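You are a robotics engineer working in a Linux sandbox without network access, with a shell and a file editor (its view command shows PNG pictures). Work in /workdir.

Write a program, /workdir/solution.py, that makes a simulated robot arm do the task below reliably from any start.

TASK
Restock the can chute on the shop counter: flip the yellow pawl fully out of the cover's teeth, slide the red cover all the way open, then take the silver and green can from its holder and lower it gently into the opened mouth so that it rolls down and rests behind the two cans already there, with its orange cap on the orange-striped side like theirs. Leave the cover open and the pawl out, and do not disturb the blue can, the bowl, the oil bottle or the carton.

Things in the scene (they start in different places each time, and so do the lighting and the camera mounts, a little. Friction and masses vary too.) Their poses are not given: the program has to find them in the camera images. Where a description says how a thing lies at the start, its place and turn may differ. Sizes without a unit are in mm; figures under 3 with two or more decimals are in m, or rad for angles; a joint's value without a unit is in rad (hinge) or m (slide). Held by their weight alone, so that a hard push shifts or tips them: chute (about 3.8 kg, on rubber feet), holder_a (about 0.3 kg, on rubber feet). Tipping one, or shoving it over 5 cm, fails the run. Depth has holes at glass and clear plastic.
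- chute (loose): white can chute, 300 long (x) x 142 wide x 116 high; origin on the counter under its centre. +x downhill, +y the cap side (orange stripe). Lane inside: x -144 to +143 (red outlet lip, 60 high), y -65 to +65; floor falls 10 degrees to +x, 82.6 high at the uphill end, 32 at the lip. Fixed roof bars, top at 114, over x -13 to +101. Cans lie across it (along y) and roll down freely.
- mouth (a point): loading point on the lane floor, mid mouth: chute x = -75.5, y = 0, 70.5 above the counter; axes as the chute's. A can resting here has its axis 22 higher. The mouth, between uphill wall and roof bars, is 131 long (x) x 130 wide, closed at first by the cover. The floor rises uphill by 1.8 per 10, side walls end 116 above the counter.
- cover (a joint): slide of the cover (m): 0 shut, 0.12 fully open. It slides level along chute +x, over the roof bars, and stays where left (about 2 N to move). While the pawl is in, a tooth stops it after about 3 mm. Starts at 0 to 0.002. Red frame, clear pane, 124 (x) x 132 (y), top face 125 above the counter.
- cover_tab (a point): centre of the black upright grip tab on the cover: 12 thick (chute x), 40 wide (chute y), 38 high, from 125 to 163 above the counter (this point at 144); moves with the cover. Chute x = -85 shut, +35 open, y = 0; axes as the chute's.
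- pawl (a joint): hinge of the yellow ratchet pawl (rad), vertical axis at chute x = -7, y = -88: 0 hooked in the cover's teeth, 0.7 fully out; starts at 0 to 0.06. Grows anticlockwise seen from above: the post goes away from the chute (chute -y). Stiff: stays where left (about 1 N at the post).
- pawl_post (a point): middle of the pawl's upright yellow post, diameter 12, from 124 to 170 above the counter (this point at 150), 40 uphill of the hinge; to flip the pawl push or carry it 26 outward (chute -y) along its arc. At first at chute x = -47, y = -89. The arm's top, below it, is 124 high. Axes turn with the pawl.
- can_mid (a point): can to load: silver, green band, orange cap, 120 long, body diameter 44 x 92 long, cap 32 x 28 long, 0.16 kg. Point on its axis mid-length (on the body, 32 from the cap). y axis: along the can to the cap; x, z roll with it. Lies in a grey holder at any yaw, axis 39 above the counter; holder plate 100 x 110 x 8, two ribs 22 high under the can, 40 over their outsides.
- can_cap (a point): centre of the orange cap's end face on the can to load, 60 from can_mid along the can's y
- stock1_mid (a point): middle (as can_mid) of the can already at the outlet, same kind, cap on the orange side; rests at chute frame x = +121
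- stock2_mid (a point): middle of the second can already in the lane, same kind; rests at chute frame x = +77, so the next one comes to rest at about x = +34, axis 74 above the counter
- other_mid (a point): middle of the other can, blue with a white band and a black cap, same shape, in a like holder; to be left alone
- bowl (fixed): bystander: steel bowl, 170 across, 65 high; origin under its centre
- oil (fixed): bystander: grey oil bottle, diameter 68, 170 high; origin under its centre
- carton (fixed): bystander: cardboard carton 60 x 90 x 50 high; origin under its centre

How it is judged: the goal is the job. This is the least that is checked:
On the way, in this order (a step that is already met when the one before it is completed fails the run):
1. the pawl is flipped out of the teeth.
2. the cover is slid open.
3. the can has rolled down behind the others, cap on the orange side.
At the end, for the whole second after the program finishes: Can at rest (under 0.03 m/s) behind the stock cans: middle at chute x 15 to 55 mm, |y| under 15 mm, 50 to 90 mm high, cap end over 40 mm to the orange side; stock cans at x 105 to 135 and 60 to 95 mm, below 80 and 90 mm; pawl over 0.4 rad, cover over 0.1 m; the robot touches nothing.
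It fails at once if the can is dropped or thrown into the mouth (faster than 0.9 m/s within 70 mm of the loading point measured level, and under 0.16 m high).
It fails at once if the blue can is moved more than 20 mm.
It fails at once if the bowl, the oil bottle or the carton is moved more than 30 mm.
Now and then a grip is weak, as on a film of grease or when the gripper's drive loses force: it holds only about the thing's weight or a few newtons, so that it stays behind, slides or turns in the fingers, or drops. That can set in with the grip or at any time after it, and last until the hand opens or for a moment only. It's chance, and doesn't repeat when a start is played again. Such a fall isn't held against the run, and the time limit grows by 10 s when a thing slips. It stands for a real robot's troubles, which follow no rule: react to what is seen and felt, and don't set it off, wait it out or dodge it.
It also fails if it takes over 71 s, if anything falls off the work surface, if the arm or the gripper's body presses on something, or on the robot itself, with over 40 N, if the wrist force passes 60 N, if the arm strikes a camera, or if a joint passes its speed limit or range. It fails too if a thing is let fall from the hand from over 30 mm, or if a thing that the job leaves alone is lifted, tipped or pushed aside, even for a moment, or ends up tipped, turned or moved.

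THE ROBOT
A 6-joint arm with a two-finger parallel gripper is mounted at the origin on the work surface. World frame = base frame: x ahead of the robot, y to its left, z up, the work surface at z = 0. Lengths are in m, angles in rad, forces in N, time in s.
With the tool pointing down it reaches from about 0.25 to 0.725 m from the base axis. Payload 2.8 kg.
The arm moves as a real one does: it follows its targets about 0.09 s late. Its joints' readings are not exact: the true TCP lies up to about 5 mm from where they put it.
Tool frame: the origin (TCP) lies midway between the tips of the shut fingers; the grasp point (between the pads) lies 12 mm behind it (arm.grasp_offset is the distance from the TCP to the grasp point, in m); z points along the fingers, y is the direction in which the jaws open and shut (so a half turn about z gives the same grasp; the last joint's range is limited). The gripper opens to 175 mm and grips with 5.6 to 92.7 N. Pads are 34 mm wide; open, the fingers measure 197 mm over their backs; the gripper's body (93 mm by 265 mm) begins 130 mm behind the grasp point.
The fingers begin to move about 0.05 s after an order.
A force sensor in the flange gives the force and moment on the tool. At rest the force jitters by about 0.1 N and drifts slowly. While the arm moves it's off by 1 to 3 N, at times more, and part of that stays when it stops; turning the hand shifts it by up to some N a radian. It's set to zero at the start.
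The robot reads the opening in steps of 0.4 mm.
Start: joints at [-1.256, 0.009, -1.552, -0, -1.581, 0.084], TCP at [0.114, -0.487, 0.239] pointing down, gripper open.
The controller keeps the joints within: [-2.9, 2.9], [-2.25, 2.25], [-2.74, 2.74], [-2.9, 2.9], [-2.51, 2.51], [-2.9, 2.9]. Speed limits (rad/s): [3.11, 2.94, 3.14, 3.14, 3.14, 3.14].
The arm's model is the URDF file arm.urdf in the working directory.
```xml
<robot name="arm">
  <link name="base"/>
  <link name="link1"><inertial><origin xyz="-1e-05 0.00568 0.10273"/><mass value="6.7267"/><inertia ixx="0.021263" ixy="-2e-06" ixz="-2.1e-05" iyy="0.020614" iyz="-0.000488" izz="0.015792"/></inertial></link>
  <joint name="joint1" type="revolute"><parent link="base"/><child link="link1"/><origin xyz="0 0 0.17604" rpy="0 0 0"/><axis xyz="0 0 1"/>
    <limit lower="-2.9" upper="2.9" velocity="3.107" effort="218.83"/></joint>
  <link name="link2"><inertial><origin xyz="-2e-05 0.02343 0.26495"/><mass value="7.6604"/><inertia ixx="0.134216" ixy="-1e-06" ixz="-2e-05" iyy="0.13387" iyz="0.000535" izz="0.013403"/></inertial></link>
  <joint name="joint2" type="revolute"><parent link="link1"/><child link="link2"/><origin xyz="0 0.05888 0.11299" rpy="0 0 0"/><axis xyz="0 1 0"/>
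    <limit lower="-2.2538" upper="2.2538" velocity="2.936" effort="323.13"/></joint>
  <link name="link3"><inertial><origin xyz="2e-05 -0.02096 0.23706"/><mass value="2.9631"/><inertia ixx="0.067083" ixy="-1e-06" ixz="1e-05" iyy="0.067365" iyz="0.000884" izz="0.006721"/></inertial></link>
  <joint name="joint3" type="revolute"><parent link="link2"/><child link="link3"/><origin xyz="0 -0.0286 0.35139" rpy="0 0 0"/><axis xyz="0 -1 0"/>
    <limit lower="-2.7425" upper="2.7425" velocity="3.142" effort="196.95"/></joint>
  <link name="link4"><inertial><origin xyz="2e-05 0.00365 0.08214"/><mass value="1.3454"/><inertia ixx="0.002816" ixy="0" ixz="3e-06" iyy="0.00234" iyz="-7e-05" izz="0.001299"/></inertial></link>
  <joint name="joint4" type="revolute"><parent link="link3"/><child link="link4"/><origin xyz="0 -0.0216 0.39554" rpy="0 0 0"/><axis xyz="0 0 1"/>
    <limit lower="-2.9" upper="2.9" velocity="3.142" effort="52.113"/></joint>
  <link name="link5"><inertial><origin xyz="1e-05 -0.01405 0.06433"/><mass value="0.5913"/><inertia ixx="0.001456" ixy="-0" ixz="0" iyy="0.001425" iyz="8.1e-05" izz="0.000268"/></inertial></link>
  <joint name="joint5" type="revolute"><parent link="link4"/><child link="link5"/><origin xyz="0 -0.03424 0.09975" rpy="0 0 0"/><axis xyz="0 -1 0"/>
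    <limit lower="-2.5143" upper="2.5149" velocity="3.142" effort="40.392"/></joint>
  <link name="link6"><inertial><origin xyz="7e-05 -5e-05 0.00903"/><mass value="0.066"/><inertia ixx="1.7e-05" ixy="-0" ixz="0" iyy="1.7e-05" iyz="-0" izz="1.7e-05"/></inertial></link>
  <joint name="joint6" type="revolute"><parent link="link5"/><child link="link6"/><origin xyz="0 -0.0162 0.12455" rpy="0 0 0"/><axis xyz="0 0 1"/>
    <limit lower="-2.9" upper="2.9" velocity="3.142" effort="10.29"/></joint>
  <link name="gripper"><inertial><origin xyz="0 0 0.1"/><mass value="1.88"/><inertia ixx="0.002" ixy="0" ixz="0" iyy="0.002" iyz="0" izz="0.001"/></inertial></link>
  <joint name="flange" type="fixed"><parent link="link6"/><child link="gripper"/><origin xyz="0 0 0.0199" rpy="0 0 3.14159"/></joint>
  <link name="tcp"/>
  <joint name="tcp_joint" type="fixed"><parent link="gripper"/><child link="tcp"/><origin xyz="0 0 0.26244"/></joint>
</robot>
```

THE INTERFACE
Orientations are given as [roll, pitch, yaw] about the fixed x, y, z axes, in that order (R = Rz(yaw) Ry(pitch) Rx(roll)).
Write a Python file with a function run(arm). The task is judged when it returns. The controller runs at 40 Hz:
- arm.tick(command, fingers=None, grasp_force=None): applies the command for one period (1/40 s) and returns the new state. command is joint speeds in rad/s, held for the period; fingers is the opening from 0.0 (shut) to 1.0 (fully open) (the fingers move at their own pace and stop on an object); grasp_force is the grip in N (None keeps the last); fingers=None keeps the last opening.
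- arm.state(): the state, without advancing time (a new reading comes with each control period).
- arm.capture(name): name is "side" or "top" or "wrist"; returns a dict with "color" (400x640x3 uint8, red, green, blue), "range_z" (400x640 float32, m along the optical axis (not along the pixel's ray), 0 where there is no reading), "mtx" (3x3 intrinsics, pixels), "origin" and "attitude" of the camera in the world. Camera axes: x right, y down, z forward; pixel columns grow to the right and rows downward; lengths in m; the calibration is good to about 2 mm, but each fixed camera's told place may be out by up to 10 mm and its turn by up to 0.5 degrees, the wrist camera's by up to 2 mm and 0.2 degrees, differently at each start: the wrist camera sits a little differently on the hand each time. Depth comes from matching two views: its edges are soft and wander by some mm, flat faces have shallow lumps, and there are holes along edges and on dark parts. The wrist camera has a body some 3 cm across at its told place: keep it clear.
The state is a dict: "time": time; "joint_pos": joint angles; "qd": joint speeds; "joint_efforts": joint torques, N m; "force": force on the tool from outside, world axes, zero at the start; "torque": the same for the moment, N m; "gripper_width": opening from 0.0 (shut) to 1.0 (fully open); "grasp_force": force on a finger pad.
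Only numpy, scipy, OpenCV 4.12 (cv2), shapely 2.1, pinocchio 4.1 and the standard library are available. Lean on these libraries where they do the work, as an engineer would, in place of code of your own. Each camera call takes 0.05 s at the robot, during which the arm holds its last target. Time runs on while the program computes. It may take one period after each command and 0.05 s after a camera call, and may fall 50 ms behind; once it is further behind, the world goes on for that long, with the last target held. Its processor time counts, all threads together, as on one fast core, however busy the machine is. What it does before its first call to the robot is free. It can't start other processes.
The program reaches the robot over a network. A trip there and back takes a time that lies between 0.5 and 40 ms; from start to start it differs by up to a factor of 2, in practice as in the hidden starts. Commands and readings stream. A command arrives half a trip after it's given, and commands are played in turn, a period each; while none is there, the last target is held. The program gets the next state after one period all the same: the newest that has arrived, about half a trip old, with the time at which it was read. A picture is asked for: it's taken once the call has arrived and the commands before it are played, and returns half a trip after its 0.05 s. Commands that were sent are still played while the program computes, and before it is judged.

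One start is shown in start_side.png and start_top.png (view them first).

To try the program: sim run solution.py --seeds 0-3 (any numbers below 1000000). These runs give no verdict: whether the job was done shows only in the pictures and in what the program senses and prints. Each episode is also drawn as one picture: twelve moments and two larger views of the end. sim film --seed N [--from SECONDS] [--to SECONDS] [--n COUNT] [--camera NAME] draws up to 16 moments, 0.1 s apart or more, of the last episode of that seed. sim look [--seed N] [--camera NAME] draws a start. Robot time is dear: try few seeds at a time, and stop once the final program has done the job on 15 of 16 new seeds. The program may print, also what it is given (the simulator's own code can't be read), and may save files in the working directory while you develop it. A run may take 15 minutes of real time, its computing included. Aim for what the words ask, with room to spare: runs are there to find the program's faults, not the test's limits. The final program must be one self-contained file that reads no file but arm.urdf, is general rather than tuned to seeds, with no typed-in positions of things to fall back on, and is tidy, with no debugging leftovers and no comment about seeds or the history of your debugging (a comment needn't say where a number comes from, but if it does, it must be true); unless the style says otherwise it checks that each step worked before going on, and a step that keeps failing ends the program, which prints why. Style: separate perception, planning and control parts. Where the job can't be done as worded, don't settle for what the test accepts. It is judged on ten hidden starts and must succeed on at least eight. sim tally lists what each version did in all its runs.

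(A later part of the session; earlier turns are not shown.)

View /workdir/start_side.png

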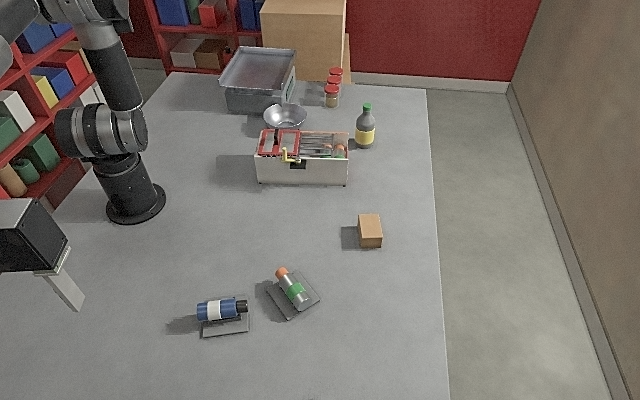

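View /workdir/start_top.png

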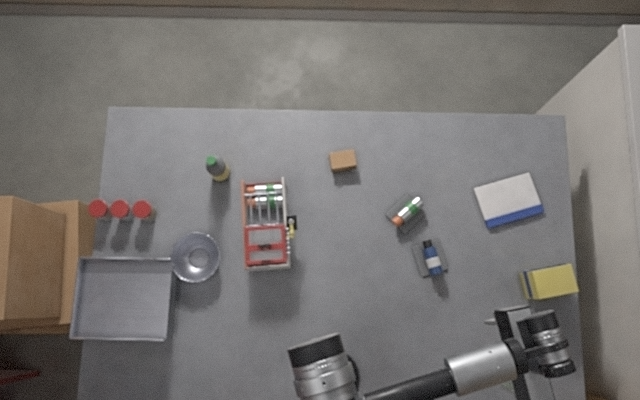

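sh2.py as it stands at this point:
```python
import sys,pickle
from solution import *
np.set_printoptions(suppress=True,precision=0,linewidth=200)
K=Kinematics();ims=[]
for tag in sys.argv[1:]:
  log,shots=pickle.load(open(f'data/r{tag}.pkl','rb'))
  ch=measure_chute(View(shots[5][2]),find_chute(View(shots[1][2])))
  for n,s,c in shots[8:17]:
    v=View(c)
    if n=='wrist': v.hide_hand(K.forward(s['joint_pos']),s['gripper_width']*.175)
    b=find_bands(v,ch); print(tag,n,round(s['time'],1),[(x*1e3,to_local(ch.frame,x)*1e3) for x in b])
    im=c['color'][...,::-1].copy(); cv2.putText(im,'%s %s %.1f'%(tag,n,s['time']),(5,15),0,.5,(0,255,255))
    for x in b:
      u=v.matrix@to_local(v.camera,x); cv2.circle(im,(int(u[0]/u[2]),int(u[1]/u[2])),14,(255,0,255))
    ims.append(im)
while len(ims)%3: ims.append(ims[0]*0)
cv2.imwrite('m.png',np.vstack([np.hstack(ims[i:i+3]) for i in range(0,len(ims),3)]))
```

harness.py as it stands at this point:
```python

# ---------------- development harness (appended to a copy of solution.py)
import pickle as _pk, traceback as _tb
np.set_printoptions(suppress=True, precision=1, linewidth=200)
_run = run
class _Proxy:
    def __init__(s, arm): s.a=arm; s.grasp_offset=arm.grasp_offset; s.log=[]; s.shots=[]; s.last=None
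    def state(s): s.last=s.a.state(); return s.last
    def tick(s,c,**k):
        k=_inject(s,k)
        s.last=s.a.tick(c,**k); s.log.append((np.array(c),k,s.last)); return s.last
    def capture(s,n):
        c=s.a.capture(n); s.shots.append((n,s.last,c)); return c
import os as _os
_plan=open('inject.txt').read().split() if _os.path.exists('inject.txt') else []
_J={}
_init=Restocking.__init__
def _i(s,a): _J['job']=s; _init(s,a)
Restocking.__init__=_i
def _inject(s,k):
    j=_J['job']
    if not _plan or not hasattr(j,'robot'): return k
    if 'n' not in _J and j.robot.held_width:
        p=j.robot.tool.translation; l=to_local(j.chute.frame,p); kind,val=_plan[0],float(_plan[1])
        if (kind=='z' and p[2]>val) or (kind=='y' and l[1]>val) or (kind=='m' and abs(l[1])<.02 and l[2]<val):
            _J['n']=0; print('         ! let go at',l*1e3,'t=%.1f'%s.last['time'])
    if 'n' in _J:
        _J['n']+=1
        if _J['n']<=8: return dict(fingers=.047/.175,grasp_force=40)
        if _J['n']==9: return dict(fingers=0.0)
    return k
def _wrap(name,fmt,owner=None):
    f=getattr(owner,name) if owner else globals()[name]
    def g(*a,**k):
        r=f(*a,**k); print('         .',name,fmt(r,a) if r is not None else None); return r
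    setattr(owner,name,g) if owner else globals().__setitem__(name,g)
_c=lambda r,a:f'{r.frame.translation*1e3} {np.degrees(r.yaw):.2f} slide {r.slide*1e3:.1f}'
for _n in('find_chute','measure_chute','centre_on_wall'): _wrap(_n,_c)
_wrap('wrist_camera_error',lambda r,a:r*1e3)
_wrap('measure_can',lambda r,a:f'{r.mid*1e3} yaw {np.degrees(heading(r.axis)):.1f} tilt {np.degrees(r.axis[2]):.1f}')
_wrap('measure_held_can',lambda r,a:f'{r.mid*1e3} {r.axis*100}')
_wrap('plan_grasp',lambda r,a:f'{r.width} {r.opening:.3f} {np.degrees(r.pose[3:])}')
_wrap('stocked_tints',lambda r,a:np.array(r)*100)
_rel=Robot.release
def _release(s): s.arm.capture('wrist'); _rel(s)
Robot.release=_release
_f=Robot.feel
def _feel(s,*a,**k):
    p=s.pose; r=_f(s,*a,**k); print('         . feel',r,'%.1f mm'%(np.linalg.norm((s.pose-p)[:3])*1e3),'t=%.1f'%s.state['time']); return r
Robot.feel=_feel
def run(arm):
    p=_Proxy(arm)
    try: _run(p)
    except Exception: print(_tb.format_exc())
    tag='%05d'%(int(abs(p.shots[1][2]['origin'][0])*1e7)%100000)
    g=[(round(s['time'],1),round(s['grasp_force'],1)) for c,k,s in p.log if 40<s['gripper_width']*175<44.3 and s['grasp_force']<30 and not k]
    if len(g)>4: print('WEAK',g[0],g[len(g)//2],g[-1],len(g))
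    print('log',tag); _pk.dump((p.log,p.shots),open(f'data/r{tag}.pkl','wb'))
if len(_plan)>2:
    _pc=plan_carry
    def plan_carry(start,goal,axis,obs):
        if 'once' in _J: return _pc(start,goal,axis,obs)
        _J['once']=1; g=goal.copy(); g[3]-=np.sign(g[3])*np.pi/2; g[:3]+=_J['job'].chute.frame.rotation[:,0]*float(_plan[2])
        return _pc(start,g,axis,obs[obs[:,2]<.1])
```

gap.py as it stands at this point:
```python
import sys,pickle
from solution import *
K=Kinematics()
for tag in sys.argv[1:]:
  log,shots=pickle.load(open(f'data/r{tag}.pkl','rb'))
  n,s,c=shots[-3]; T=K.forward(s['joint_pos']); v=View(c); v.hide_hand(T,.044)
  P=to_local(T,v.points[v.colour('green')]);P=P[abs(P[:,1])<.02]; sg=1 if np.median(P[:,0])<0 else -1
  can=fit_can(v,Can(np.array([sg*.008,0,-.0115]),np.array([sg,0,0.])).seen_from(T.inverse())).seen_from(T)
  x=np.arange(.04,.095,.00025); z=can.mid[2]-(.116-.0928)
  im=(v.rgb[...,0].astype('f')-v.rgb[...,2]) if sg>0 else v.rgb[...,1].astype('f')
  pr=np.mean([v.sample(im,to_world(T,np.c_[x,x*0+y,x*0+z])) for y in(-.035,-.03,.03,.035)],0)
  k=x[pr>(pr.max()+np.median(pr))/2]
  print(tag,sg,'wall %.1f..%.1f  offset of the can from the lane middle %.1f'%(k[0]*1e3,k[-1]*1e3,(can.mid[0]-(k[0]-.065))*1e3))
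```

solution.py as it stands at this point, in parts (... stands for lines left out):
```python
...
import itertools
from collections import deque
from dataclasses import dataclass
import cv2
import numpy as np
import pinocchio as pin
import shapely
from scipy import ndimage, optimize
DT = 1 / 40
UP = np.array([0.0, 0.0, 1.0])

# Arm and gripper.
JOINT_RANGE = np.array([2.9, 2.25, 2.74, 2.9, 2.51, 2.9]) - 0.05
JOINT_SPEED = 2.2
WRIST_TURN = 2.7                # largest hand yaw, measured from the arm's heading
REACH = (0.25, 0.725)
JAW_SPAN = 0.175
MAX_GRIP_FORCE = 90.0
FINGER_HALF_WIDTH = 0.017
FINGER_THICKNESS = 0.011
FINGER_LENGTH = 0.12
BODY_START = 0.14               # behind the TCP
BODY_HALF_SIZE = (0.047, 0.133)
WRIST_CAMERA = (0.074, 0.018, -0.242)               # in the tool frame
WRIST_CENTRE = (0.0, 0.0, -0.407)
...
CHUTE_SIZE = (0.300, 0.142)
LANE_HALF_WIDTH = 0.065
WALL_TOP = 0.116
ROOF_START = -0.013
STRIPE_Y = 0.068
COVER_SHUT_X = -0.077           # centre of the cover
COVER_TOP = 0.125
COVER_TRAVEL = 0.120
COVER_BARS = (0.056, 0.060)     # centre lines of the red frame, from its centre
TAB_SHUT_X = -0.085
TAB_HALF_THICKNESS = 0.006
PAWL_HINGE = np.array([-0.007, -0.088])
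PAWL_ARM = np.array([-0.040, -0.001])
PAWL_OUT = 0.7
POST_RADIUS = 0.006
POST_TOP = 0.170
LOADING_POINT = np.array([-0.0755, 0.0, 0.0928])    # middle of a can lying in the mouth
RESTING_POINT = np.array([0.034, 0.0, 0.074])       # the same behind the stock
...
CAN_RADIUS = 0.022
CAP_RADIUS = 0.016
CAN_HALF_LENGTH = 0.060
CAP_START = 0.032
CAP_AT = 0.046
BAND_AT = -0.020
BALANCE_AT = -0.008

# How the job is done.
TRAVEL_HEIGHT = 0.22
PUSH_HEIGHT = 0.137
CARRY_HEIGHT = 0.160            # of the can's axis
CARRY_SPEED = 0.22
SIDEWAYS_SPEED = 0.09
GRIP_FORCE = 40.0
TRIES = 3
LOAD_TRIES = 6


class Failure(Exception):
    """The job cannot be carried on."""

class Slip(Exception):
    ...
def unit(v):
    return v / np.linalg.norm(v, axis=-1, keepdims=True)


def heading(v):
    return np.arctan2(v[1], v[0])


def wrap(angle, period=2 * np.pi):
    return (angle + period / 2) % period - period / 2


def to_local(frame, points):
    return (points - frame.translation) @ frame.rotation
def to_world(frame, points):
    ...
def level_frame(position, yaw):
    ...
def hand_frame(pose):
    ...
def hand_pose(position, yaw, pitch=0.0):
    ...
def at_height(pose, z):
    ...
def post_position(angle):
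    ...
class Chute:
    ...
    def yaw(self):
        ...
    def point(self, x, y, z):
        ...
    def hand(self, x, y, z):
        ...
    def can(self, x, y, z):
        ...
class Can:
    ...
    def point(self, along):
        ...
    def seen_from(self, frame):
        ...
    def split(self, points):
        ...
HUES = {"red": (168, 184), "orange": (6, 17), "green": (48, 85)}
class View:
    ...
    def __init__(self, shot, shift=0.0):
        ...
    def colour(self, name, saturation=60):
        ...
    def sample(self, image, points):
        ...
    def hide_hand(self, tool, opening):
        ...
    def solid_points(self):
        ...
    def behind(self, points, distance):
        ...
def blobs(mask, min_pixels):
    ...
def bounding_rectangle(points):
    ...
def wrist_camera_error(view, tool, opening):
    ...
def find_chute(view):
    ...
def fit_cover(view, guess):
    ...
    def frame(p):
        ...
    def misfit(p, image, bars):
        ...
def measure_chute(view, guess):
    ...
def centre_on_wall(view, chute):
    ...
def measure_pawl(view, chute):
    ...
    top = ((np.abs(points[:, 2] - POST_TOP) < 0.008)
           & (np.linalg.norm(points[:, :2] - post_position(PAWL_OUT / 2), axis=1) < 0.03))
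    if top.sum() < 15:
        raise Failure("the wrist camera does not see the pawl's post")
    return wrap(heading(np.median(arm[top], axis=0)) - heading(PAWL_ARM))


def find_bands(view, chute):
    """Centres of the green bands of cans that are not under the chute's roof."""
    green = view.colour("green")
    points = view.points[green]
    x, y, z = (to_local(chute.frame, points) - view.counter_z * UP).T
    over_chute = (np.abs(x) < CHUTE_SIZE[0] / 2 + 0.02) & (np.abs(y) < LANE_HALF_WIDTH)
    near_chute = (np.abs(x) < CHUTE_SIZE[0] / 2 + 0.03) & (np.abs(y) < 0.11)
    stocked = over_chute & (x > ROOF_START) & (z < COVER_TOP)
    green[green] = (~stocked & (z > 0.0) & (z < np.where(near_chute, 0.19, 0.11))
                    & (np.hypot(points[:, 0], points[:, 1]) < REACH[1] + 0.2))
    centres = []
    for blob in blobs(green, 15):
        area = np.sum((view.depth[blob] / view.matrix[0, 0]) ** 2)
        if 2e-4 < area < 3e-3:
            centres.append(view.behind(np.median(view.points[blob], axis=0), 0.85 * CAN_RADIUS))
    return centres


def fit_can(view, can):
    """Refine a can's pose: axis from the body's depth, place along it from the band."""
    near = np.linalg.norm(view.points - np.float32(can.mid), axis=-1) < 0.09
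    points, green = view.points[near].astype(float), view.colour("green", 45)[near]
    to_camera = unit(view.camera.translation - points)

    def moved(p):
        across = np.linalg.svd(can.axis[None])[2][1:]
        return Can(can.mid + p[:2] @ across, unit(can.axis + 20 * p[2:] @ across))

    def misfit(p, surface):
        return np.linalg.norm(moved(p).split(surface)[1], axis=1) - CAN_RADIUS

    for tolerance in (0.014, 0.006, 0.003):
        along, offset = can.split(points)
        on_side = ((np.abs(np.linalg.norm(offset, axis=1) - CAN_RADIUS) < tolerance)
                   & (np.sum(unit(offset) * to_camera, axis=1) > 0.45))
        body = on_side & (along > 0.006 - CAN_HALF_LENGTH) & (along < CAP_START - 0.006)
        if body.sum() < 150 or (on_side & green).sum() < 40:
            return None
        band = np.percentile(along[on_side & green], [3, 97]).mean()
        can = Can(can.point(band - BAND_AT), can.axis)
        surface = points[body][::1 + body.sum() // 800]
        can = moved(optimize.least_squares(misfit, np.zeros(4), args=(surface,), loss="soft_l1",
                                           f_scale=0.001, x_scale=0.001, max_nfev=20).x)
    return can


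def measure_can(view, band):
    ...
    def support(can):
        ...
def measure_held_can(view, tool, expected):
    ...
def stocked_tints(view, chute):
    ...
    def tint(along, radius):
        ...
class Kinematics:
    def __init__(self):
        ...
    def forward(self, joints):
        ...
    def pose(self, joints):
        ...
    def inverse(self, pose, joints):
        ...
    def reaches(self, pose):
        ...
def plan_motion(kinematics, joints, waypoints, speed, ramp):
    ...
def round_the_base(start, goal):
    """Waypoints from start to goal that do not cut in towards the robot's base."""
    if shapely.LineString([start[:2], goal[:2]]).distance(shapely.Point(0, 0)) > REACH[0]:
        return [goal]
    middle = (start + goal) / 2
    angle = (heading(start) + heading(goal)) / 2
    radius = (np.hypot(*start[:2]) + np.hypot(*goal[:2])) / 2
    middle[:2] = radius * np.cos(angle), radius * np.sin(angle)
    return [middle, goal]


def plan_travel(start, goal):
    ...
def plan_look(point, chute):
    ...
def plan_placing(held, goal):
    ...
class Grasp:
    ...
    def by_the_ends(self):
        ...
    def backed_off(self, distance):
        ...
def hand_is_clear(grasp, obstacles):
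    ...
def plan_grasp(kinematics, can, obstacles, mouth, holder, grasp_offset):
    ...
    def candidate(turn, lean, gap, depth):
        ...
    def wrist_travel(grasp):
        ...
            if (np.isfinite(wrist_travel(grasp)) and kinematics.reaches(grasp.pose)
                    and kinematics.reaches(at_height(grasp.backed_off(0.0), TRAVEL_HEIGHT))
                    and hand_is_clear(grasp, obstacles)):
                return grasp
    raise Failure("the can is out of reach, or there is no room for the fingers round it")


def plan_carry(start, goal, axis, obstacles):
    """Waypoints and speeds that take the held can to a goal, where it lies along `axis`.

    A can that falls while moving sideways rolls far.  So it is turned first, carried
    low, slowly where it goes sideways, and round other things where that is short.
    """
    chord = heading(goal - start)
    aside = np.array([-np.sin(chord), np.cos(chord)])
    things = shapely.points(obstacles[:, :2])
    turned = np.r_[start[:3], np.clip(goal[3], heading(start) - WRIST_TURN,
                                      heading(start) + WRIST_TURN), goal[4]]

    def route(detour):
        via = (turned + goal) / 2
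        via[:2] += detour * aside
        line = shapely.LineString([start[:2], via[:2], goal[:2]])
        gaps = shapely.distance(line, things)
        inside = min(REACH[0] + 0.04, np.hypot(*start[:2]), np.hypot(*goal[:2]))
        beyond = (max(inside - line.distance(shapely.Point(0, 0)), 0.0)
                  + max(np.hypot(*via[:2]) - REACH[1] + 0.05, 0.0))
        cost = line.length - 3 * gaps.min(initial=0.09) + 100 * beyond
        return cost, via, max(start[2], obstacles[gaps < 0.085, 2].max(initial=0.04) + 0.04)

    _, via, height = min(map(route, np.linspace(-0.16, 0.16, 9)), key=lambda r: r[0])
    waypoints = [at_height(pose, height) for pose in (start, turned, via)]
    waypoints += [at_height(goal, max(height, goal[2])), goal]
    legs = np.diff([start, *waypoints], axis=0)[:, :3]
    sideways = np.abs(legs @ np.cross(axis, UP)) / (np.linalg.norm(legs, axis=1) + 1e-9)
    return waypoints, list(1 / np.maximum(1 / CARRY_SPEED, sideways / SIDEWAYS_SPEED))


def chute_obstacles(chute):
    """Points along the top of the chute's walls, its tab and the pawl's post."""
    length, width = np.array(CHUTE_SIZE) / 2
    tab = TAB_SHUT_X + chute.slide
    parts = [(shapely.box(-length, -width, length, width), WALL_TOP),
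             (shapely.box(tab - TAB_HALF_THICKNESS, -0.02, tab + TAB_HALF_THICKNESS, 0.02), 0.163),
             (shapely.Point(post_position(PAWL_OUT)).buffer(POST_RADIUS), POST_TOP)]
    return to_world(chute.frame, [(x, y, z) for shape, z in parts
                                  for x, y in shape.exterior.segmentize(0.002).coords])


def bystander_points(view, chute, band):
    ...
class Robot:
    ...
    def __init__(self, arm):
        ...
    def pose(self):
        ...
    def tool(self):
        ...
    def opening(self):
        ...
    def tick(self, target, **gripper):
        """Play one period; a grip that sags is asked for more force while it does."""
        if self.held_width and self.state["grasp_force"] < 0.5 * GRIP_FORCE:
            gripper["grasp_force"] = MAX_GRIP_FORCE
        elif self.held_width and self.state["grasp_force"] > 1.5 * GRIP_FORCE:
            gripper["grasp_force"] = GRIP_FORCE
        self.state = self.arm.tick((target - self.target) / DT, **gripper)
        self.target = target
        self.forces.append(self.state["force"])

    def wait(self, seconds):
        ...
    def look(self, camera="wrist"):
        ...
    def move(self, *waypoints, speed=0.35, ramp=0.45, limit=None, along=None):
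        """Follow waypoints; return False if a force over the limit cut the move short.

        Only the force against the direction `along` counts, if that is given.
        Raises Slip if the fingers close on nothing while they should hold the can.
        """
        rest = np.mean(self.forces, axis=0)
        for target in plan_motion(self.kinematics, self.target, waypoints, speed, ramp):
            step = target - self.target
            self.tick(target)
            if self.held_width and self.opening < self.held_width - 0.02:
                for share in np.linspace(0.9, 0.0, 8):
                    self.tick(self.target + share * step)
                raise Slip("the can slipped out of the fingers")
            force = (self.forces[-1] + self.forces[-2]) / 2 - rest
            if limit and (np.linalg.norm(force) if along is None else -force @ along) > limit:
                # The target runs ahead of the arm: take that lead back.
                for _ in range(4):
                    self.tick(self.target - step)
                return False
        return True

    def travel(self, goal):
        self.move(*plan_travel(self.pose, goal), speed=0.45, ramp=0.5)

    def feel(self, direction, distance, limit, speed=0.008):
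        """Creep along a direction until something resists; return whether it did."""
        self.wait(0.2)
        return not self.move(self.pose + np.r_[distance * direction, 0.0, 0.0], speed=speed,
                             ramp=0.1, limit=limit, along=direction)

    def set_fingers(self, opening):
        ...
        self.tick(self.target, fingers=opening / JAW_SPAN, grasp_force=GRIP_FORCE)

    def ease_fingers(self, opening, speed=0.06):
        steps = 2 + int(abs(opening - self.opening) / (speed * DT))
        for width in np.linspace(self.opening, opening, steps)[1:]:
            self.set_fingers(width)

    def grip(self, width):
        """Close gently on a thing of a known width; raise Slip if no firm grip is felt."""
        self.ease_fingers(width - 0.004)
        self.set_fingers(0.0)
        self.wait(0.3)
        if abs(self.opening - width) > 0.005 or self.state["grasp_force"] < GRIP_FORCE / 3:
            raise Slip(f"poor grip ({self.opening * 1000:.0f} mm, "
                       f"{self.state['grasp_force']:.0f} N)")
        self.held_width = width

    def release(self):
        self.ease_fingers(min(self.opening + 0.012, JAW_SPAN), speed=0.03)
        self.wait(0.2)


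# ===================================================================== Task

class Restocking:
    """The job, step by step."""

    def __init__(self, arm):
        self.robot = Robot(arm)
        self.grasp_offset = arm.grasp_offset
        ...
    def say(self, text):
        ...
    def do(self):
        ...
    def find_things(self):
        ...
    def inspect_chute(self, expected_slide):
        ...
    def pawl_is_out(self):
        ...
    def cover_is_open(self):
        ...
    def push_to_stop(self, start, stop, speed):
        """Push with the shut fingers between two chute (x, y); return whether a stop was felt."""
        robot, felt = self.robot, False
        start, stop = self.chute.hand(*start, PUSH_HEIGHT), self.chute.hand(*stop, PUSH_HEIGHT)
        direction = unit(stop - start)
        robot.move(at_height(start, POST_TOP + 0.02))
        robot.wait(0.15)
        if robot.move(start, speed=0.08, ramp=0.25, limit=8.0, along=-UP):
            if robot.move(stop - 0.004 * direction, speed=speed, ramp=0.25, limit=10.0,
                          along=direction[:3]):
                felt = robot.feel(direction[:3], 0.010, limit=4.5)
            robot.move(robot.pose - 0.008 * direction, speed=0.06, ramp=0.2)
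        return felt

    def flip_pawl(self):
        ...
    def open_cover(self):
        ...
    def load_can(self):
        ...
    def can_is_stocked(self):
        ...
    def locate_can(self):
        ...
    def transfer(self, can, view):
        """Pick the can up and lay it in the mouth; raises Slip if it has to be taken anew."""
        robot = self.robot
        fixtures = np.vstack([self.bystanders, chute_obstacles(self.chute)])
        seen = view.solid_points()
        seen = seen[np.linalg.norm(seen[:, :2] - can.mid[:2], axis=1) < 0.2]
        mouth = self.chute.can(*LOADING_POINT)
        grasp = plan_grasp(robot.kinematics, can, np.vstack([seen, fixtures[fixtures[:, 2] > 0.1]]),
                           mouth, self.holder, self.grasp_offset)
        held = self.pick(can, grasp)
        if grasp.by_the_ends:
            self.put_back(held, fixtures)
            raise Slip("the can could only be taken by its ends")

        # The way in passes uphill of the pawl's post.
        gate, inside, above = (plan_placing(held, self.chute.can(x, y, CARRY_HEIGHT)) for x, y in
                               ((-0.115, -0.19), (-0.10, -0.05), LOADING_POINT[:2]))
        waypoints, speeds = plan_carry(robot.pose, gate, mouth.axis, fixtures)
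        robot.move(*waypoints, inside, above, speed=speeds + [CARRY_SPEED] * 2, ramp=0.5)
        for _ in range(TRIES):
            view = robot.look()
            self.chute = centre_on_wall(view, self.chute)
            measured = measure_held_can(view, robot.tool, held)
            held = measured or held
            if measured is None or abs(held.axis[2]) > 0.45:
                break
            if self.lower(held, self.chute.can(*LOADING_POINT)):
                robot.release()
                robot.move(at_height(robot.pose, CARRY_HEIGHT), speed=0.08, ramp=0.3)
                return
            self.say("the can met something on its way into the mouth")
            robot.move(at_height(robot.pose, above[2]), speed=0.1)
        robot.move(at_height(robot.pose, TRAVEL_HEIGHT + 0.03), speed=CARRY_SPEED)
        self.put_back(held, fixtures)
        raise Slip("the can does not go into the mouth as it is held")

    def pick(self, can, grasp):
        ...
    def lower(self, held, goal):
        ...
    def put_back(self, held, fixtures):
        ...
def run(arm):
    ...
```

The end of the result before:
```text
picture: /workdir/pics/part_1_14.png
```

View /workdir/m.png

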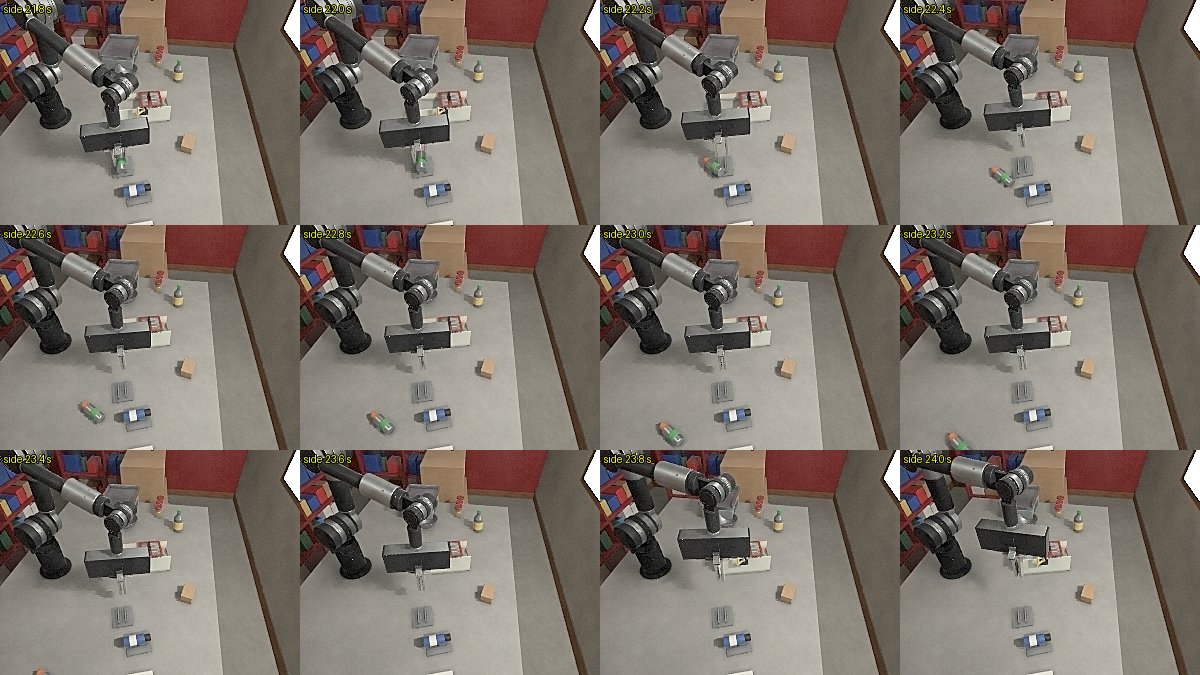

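```bash
cd /workdir; python3 - <<'E'
s=open('solution.py').read()
def rep(a,b):
    global s
    assert s.count(a)==1,a
    s=s.replace(a,b)
def span(a,b,new):
    global s
    i=s.index(a);j=s.index(b,i); s=s[:i]+new+s[j:]
span("def find_bands","def fit_can",'''def find_bands(view, chute):
    """Centres of the green bands of cans in front of the robot and not under the chute's roof."""
    green = view.colour("green")
    points = view.points[green]
    x, y, z = (to_local(chute.frame, points) - view.counter_z * UP).T
    over_chute = (np.abs(x) < CHUTE_SIZE[0] / 2 + 0.02) & (np.abs(y) < LANE_HALF_WIDTH)
    near_chute = (np.abs(x) < CHUTE_SIZE[0] / 2 + 0.02) & (np.abs(y) < 0.1)
    stocked = over_chute & (x > ROOF_START) & (z < COVER_TOP)
    in_front = (points[:, 0] > 0.05) & (np.hypot(points[:, 0], points[:, 1]) < REACH[1] + 0.1)
    green[green] = in_front & ~stocked & (z > 0.005) & (z < np.where(near_chute, 0.19, 0.11))
    centres = []
    for blob in blobs(green, 15):
        area = np.sum((view.depth[blob] / view.matrix[0, 0]) ** 2)
        if 2e-4 < area < 3e-3:
            centres.append(view.behind(np.median(view.points[blob], axis=0), 0.85 * CAN_RADIUS))
    return centres


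''')
span("def plan_carry","def chute_obstacles",'''def plan_carry(start, goal, axis, obstacles, step_off=0.0):
    """Waypoints and speeds that take the held can to a goal, where it lies along `axis`.

    A can that falls on an edge, or while moving sideways, rolls far.  So it first moves
    `step_off` from its holder, is turned over the bare counter, and is carried low,
    slowly where it goes sideways, and round other things where that is short.
    """
    things = shapely.points(obstacles[:, :2])
    nearest = shapely.STRtree(things)
    inside = min(REACH[0] + 0.05, np.hypot(*start[:2]), np.hypot(*goal[:2]))

    def route(bearing, detour):
        spot = start.copy()
        spot[:2] += step_off * direction(start[3] + bearing)
        yaw = np.clip(goal[3], heading(spot) - WRIST_TURN, heading(spot) + WRIST_TURN)
        turned = np.r_[spot[:3], yaw, goal[4]]
        via = (turned + goal) / 2
        via[:2] += detour * direction(heading(goal - spot) + np.pi / 2)
        onward = shapely.LineString([spot[:2], via[:2], goal[:2]])
        line = shapely.LineString([start[:2], *onward.coords])
        gap = nearest.query_nearest(line, return_distance=True)[1].min(initial=0.09)
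        beyond = (max(inside - line.distance(shapely.Point(0, 0)), 0.0)
                  + max(max(np.hypot(*via[:2]), np.hypot(*spot[:2])) - REACH[1] + 0.03, 0.0))
        cost = (line.length + step_off * abs(np.sin(bearing)) + 100 * beyond
                - 5 * gap - 3 * onward.distance(shapely.Point(start[:2])))
        return cost, line, [start, spot, turned, via]

    bearings = np.arange(8 if step_off else 1) * np.pi / 4
    _, line, poses = min((route(bearing, detour) for bearing in bearings
                          for detour in np.linspace(-0.15, 0.15, 7)), key=lambda r: r[0])
    below = obstacles[shapely.distance(line, things) < 0.085, 2].max(initial=0.02)
    height = max(start[2], below + 0.04)
    waypoints = [at_height(pose, height) for pose in poses]
    waypoints += [at_height(goal, max(height, goal[2])), goal]
    legs = np.diff([start, *waypoints], axis=0)[:, :3]
    sideways = np.abs(legs @ np.cross(axis, UP)) / (np.linalg.norm(legs, axis=1) + 1e-9)
    sideways[1] = 0.0           # no lingering over the holder
    return waypoints, list(1 / np.maximum(1 / CARRY_SPEED, sideways / SIDEWAYS_SPEED))


''')
rep('''def wrap(angle''','''def direction(angle):
    return np.array([np.cos(angle), np.sin(angle)])


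def wrap(angle''')
rep('''    middle[:2] = radius * np.cos(angle), radius * np.sin(angle)''','''    middle[:2] = radius * direction(angle)''')
rep('''        waypoints, speeds = plan_carry(robot.pose, gate, mouth.axis, fixtures)''','''        step_off = 0.11 if np.linalg.norm(can.mid - self.holder.mid) < 0.05 else 0.0
        waypoints, speeds = plan_carry(robot.pose, gate, mouth.axis, fixtures, step_off)''')
rep('''def feel(self, direction, distance''','''def feel(self, along, distance''')
rep('''np.r_[distance * direction, 0.0, 0.0]''','''np.r_[distance * along, 0.0, 0.0]''')
rep("limit=limit, along=direction)","limit=limit, along=along)")
rep("direction = unit(stop - start)","ahead = unit(stop - start)")
rep("0.004 * direction","0.004 * ahead");rep("along=direction[:3]","along=ahead[:3]");rep("feel(direction[:3]","feel(ahead[:3]");rep("0.008 * direction","0.008 * ahead")
rep("> 0.095)]","> 0.09)]")
open('solution.py','w').write(s)
s=open('harness.py').read()
rep("    print('log',tag);","""    _K=Kinematics(); j=_J['job']; fx=np.vstack([j.bystanders,chute_obstacles(j.chute)]); best=1
    for c,k,s in p.log:
        if 42<s['gripper_width']*175<45 and s['grasp_force']>3:
            T=_K.forward(s['joint_pos'])
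            if np.linalg.norm(to_local(j.chute.frame,T.translation)[:2]-LOADING_POINT[:2])<.02: continue
            d=np.linalg.norm(np.maximum(abs(to_local(T,fx)-[0,0,-.0115])-[.068,.033,.022],0),axis=1).min(); best=min(best,d)
    print('carry clearance %.0f mm'%(best*1e3))
    print('log',tag);""")
open('harness.py','w').write(s)
E
cat solution.py harness.py > dev.py
r(){ echo $2 > inject.txt; sim run dev.py --seeds $1 | grep -v -e _chute -e camera_error -e '^1 run' -e 'pawl at 0.[0-9]* rad, cover at [0-9] mm'; rm inject.txt; }
r 14 "y -0.26"; r 1 ""; r 12 ""; r 15 "z 0.04"; r 16 "y -0.11"
```

```text
seed 14: ran (43.95 s, 0.09 s of it while the program computed)
  peaks (forces smoothed over 0.04 s; joint_speed as a share of its limit): {'wrist_N': 10.6, 'joint_speed': 0.55}
  printed:
             . feel True 6.5 mm t=6.6
             . feel True 5.5 mm t=13.0
     14.5 s  pawl at 0.70 rad, cover at 120 mm
             . measure_can [ 481.4 -267.9   39.9] yaw 109.0 tilt -0.1
             . plan_grasp 0.044 0.074 [109.    0.1]
             . measure_held_can [  8.2  -0.  -10.5] [100.    0.    0.5]
             ! let go at [-148.1 -258.4   60.2] t=22.4
     23.0 s  the can slipped out of the fingers; trying again
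             . measure_can [ 492.8 -104.8   22.8] yaw 109.0 tilt -0.2
             . measure_can [ 492.7 -105.1   22.7] yaw 109.5 tilt 0.0
             . plan_grasp 0.044 0.074 [109.5  -0. ]
             . measure_held_can [  7.6   0.  -10.7] [100.    0.    0.4]
             . centre_on_wall [524.6 113.2   1.4] 15.59 slide 120.5
             . measure_held_can [  7.7   0.  -10.7] [100.    0.    0.4]
             . feel True 5.9 mm t=37.6
             . stocked_tints [3.3 6.6]
     42.5 s  pawl at 0.71 rad, cover at 121 mm
     42.5 s  done: the can rests behind the others, the cover is open, the pawl is out
    carry clearance 16 mm
    log 11242
seed 14 drawn, picture: /workdir/pics/film_22_14.png
seed 1: ran (35.53 s, 0.07 s of it while the program computed)
  peaks (forces smoothed over 0.04 s; joint_speed as a share of its limit): {'wrist_N': 10.47, 'joint_speed': 0.55}
  printed:
             . feel True 6.9 mm t=6.7
             . feel True 4.9 mm t=13.1
     14.6 s  pawl at 0.71 rad, cover at 121 mm
             . measure_can [ 482.6 -395.2   39.1] yaw 78.6 tilt -0.3
             . plan_grasp 0.044 0.074 [78.6  0.3]
             . measure_held_can [  7.6  -0.  -11. ] [100.    0.    0.2]
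             . centre_on_wall [544.  144.4   0.5] 19.05 slide 121.0
             . measure_held_can [  7.8  -0.  -11. ] [100.   -0.    0.1]
             . feel True 5.5 mm t=29.2
             . stocked_tints [3.7 6.2]
     34.1 s  pawl at 0.68 rad, cover at 120 mm
     34.1 s  done: the can rests behind the others, the cover is open, the pawl is out
    WEAK (16.8, 0.0) (28.4, 26.6) (33.2, 0.0) 64
    carry clearance 17 mm
    log 75906
seed 1 drawn, picture: /workdir/pics/film_23_1.png
seed 12: ran (34.82 s, 0.05 s of it while the program computed)
  peaks (forces smoothed over 0.04 s; joint_speed as a share of its limit): {'wrist_N': 12.04, 'joint_speed': 0.59}
  printed:
             . feel True 7.5 mm t=6.8
             . feel True 5.5 mm t=13.3
     14.8 s  pawl at 0.74 rad, cover at 122 mm
             . measure_can [ 659.  -232.    39.9] yaw 79.5 tilt 0.1
             . plan_grasp 0.044 0.074 [79.5 -0.1]
             . measure_held_can [  6.7  -0.  -11.1] [100.   0.   1.]
             . centre_on_wall [583.   98.4   1.1] -9.85 slide 122.5
             . measure_held_can [  6.9  -0.  -11.2] [100.    0.    0.7]
             . feel True 4.8 mm t=28.5
             . stocked_tints [6.2 4.4]
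     33.4 s  pawl at 0.72 rad, cover at 123 mm
     33.4 s  done: the can rests behind the others, the cover is open, the pawl is out
    carry clearance 19 mm
    log 69282
seed 12 drawn, picture: /workdir/pics/film_24_12.png
seed 15: stopped at 21.21 s: the force at the wrist passed 60 N (21.21 s)
  peaks (forces smoothed over 0.04 s; joint_speed as a share of its limit): {'wrist_N': 60.41, 'joint_speed': 0.57}
  printed:
             . feel True 7.7 mm t=6.8
             . feel True 6.7 mm t=13.4
     14.9 s  pawl at 0.78 rad, cover at 123 mm
             . measure_can [ 413.8 -185.9   39.9] yaw -129.4 tilt -0.4
             . plan_grasp 0.044 0.074 [50.6 -0.4]
             ! let go at [  13.8 -312.1   41.5] t=20.7
             . measure_held_can [-8. -0. 15.] [-100.     0.    -0.4]
seed 15 drawn, picture: /workdir/pics/film_25_15.png
seed 16: ran (44.97 s, 0.12 s of it while the program computed)
  peaks (forces smoothed over 0.04 s; joint_speed as a share of its limit): {'wrist_N': 15.82, 'joint_speed': 0.62}
  printed:
             . feel True 7.3 mm t=6.9
             . feel True 6.5 mm t=13.4
     14.9 s  pawl at 0.75 rad, cover at 122 mm
             . measure_can [ 514.1 -177.5   39.4] yaw -103.4 tilt -0.0
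             . plan_grasp 0.044 0.074 [76.6 -0. ]
             . measure_held_can [ -9.6   0.  -11.2] [-100.     0.     0.4]
             ! let go at [-107.1 -106.   149.3] t=27.0
     27.7 s  the can slipped out of the fingers; trying again
             . measure_can None
             . measure_can None
             . measure_can None
             . measure_can None
             . stocked_tints [-2.1 -0.3]
     36.4 s  the can is not behind the others
             . measure_can None
             . measure_can None
             . measure_can None
             . measure_can None
             . stocked_tints [-2.3 -0.3]
     43.5 s  the can is not behind the others
     43.5 s  giving up: the can is lost from sight
    carry clearance 23 mm
    log 71178
seed 16 drawn, picture: /workdir/pics/film_26_16.png
```

```bash
cd /workdir; python3 sh2.py 71178; sim film --seed 15 --from 20.5 --to 21.2 --n 8 --camera wrist; cp $(ls -t pics/part*_15.png | head -1) m2.png
```

View /workdir/m.png

View /workdir/m2.png

```text
71178 wrist 27.7 []
71178 wrist 30.5 [(array([404., 183.,  93.]), array([-58., -45.,  92.]))]
71178 wrist 31.4 [(array([403., 184.,  92.]), array([-59., -44.,  92.]))]
71178 wrist 32.9 [(array([408., 191.,  92.]), array([-54., -37.,  91.]))]
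71178 wrist 35.1 [(array([405., 188.,  93.]), array([-57., -39.,  92.]))]
71178 wrist 36.4 [(array([409., 193.,  91.]), array([-54., -35.,  91.]))]
71178 wrist 37.6 [(array([404., 183.,  92.]), array([-58., -44.,  92.]))]
71178 wrist 38.5 [(array([404., 183.,  92.]), array([-58., -44.,  92.]))]
71178 wrist 40.0 [(array([409., 191.,  92.]), array([-53., -37.,  91.]))]
picture: /workdir/pics/part_2_15.png
```

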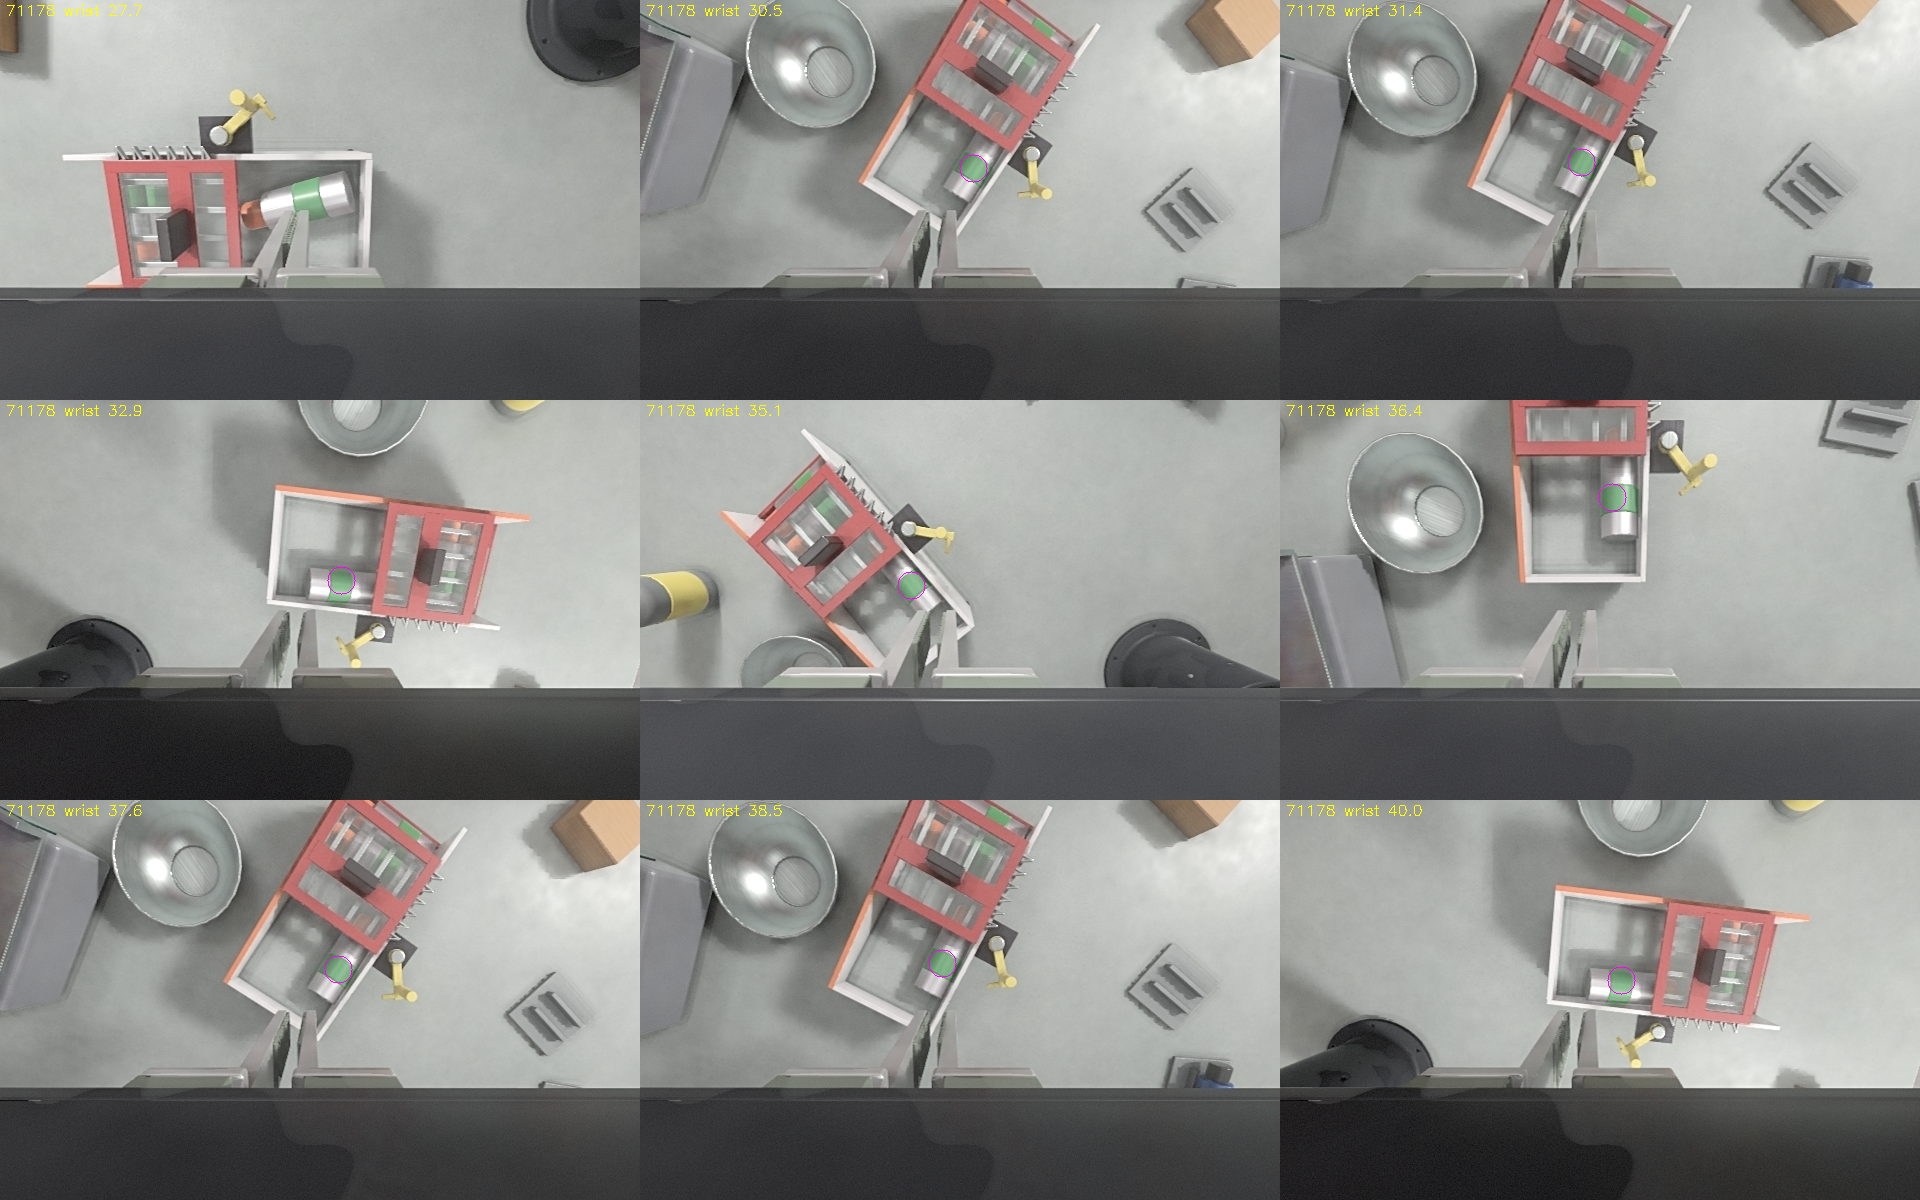

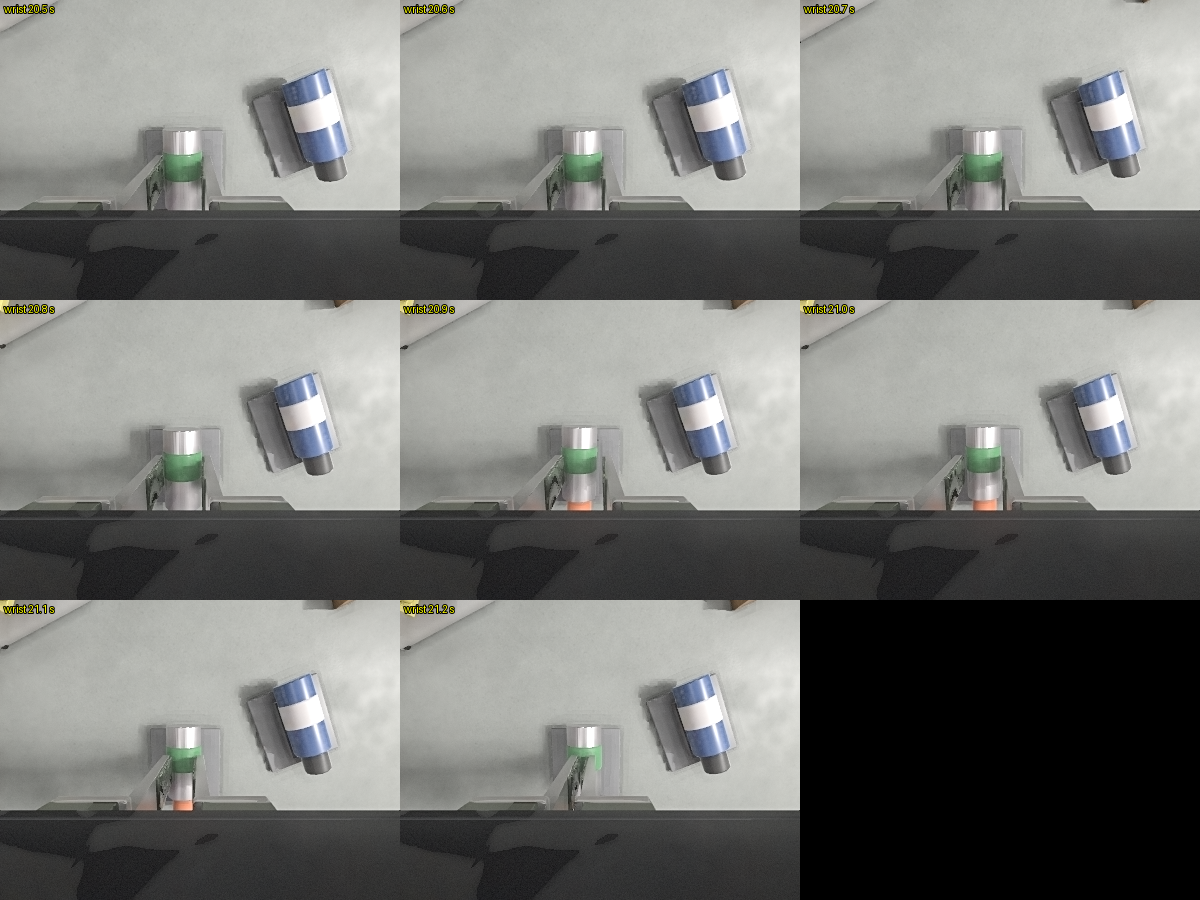

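```bash
cd /workdir; python3 - <<'E'
s=open('solution.py').read()
def rep(a,b):
    global s
    assert s.count(a)==1,a
    s=s.replace(a,b)
def span(a,b,new):
    global s
    i=s.index(a);j=s.index(b,i); s=s[:i]+new+s[j:]
span('        """Play one period; a grip','        self.state = self.arm.tick','')
rep("MAX_GRIP_FORCE = 90.0\n","")
rep("GRIP_FORCE = 40.0\n","GRIP_FORCE = 28.0\nSQUEEZE = 0.004                 # how far the fingers are sent past a thing's width\n")
span("    def grip(self","    def release",'''    def grip(self, width):
        """Close gently on a thing of a known width; raise Slip if no firm grip is felt.

        The fingers are not sent shut: if the can stayed behind, they would ride over
        its round top and wedge it down with many times their own force.
        """
        self.ease_fingers(width - SQUEEZE)
        self.wait(0.3)
        if abs(self.opening - width) > 0.003 or self.state["grasp_force"] < 0.4 * GRIP_FORCE:
            raise Slip(f"poor grip ({self.opening * 1000:.0f} mm, "
                       f"{self.state['grasp_force']:.0f} N)")
        self.held_width = width

    def has_lost_hold(self):
        return (self.held_width is not None and self.state["grasp_force"] < 1.0
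                and self.opening < self.held_width - SQUEEZE / 2)

''')
rep("if self.held_width and self.opening < self.held_width - 0.02:","if self.has_lost_hold():")
rep("0.010, limit=4.5","0.013, limit=4.5")
rep("the can is lost from sight","the can is out of sight, or too far hidden to be gripped")
open('solution.py','w').write(s)
s=open('harness.py').read()
rep("return dict(fingers=.047/.175,grasp_force=40)","return dict(fingers=.046/.175)")
rep("return dict(fingers=0.0)","return dict(fingers=.040/.175)")
open('harness.py','w').write(s)
E
cat > sc.py <<'E'
import pickle,glob
from solution import *
np.set_printoptions(suppress=True,precision=2,linewidth=200)
K=Kinematics()
for tag in '71178 69282 11242 75906 34547 77384 53366 55549'.split():
  log,shots=pickle.load(open(f'data/r{tag}.pkl','rb'))
  n,s,c=shots[0]; x,y,z=to_local(K.forward(s['joint_pos']),View(c).points.reshape(-1,3)).T
  m=(z>-.07)&(z<-.015)&(abs(x)<.01)&(abs(abs(y)-.0875)<.006); gap=np.median(y[m&(y>0)])-np.median(y[m&(y<0)])
  out=[]
  for i in(4,5):
    v=View(shots[i][2]); F=fit_cover(v,find_chute(View(shots[1][2]))); red=cv2.GaussianBlur(v.colour('red',45).astype('f'),(0,0),3.5)
    t=np.arange(.045,.075,.0001)
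    pk=lambda ax,sg: t[np.argmax(np.mean([v.sample(red,to_world(F,np.c_[sg*t,t*0+o,t*0-.002] if ax==0 else np.c_[t*0+o,sg*t,t*0-.002])) for o in(-.035,-.03,.025,.03)],0))]
    out+= [(pk(0,1)+pk(0,-1))*1e3,(pk(1,1)+pk(1,-1))*1e3,(F.translation[2]-v.counter_z)*1e3]
  print(tag,'f %.1f gap %.1f'%(c['mtx'][0,0],gap*1e3),np.array(out))
E
python3 sc.py; python3 gap.py 69282 75906 11242 34547 77384 53366
cat solution.py harness.py > dev.py
r(){ echo $2 > inject.txt; sim run dev.py --seeds $1 | grep -v -e _chute -e camera_error -e '^1 run' -e 'pawl at 0.[0-9]* rad, cover at [0-9] mm'; rm inject.txt; }
r 15 "z 0.04"
```

```text
71178 f 280.7 gap 174.8 [112.6  121.8  125.44 112.5  121.5  125.6 ]
69282 f 280.7 gap 174.8 [112.8  121.   125.24 112.6  120.2  125.38]
11242 f 280.7 gap 174.5 [112.5  120.6  124.79 112.6  120.9  125.24]
75906 f 280.7 gap 175.0 [112.8  120.6  125.12 112.8  120.2  125.5 ]
34547 f 280.7 gap 174.9 [112.7  120.4  124.79 112.6  121.2  125.42]
77384 f 280.7 gap 174.7 [113.4  120.1  125.44 112.8  120.   125.49]
53366 f 280.7 gap 174.9 [112.4  121.   125.27 112.   120.1  125.54]
55549 f 280.7 gap 175.1 [113.3  120.6  125.34 112.7  121.1  125.68]
69282 1 wall 71.3..78.3  offset of the can from the lane middle 1.2
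75906 1 wall 71.5..78.3  offset of the can from the lane middle 0.3
11242 1 wall 71.8..78.5  offset of the can from the lane middle 0.5
34547 1 wall 72.5..79.3  offset of the can from the lane middle 0.9
77384 -1 wall 55.3..60.5  offset of the can from the lane middle -1.0
53366 1 wall 69.3..76.3  offset of the can from the lane middle 2.8
seed 15: ran (42.83 s, 0.07 s of it while the program computed)
  peaks (forces smoothed over 0.04 s; joint_speed as a share of its limit): {'wrist_N': 15.56, 'joint_speed': 0.57}
  printed:
             . feel True 7.7 mm t=6.8
             . feel True 6.7 mm t=13.4
     14.9 s  pawl at 0.78 rad, cover at 123 mm
             . measure_can [ 413.8 -185.9   39.9] yaw -129.4 tilt -0.4
             . plan_grasp 0.044 0.074 [50.6 -0.4]
             ! let go at [  13.7 -312.1   41.5] t=20.7
             . measure_held_can [-8.3 -0.  15. ] [-100.     0.    -0.5]
     21.5 s  the can slipped out of the fingers; trying again
             . measure_can [ 415.6 -185.4   39.9] yaw -128.8 tilt -0.4
             . measure_can [ 415.3 -185.2   39.9] yaw -129.7 tilt -0.2
             . plan_grasp 0.044 0.074 [50.3 -0.2]
             . measure_held_can [ -9.6   0.  -11.3] [-100.    0.    0.]
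             . centre_on_wall [485.3 123.    0.9] -14.98 slide 123.5
             . measure_held_can [ -9.8  -0.  -11.4] [-100.     0.    -0.2]
             . feel True 4.1 mm t=36.5
             . stocked_tints [4.6 4.3]
     41.4 s  pawl at 0.75 rad, cover at 121 mm
     41.4 s  done: the can rests behind the others, the cover is open, the pawl is out
    WEAK (0.9, 0.0) (31.7, 28.0) (40.5, 0.0) 384
    carry clearance 18 mm
    log 01701
seed 15 drawn, picture: /workdir/pics/film_27_15.png
```

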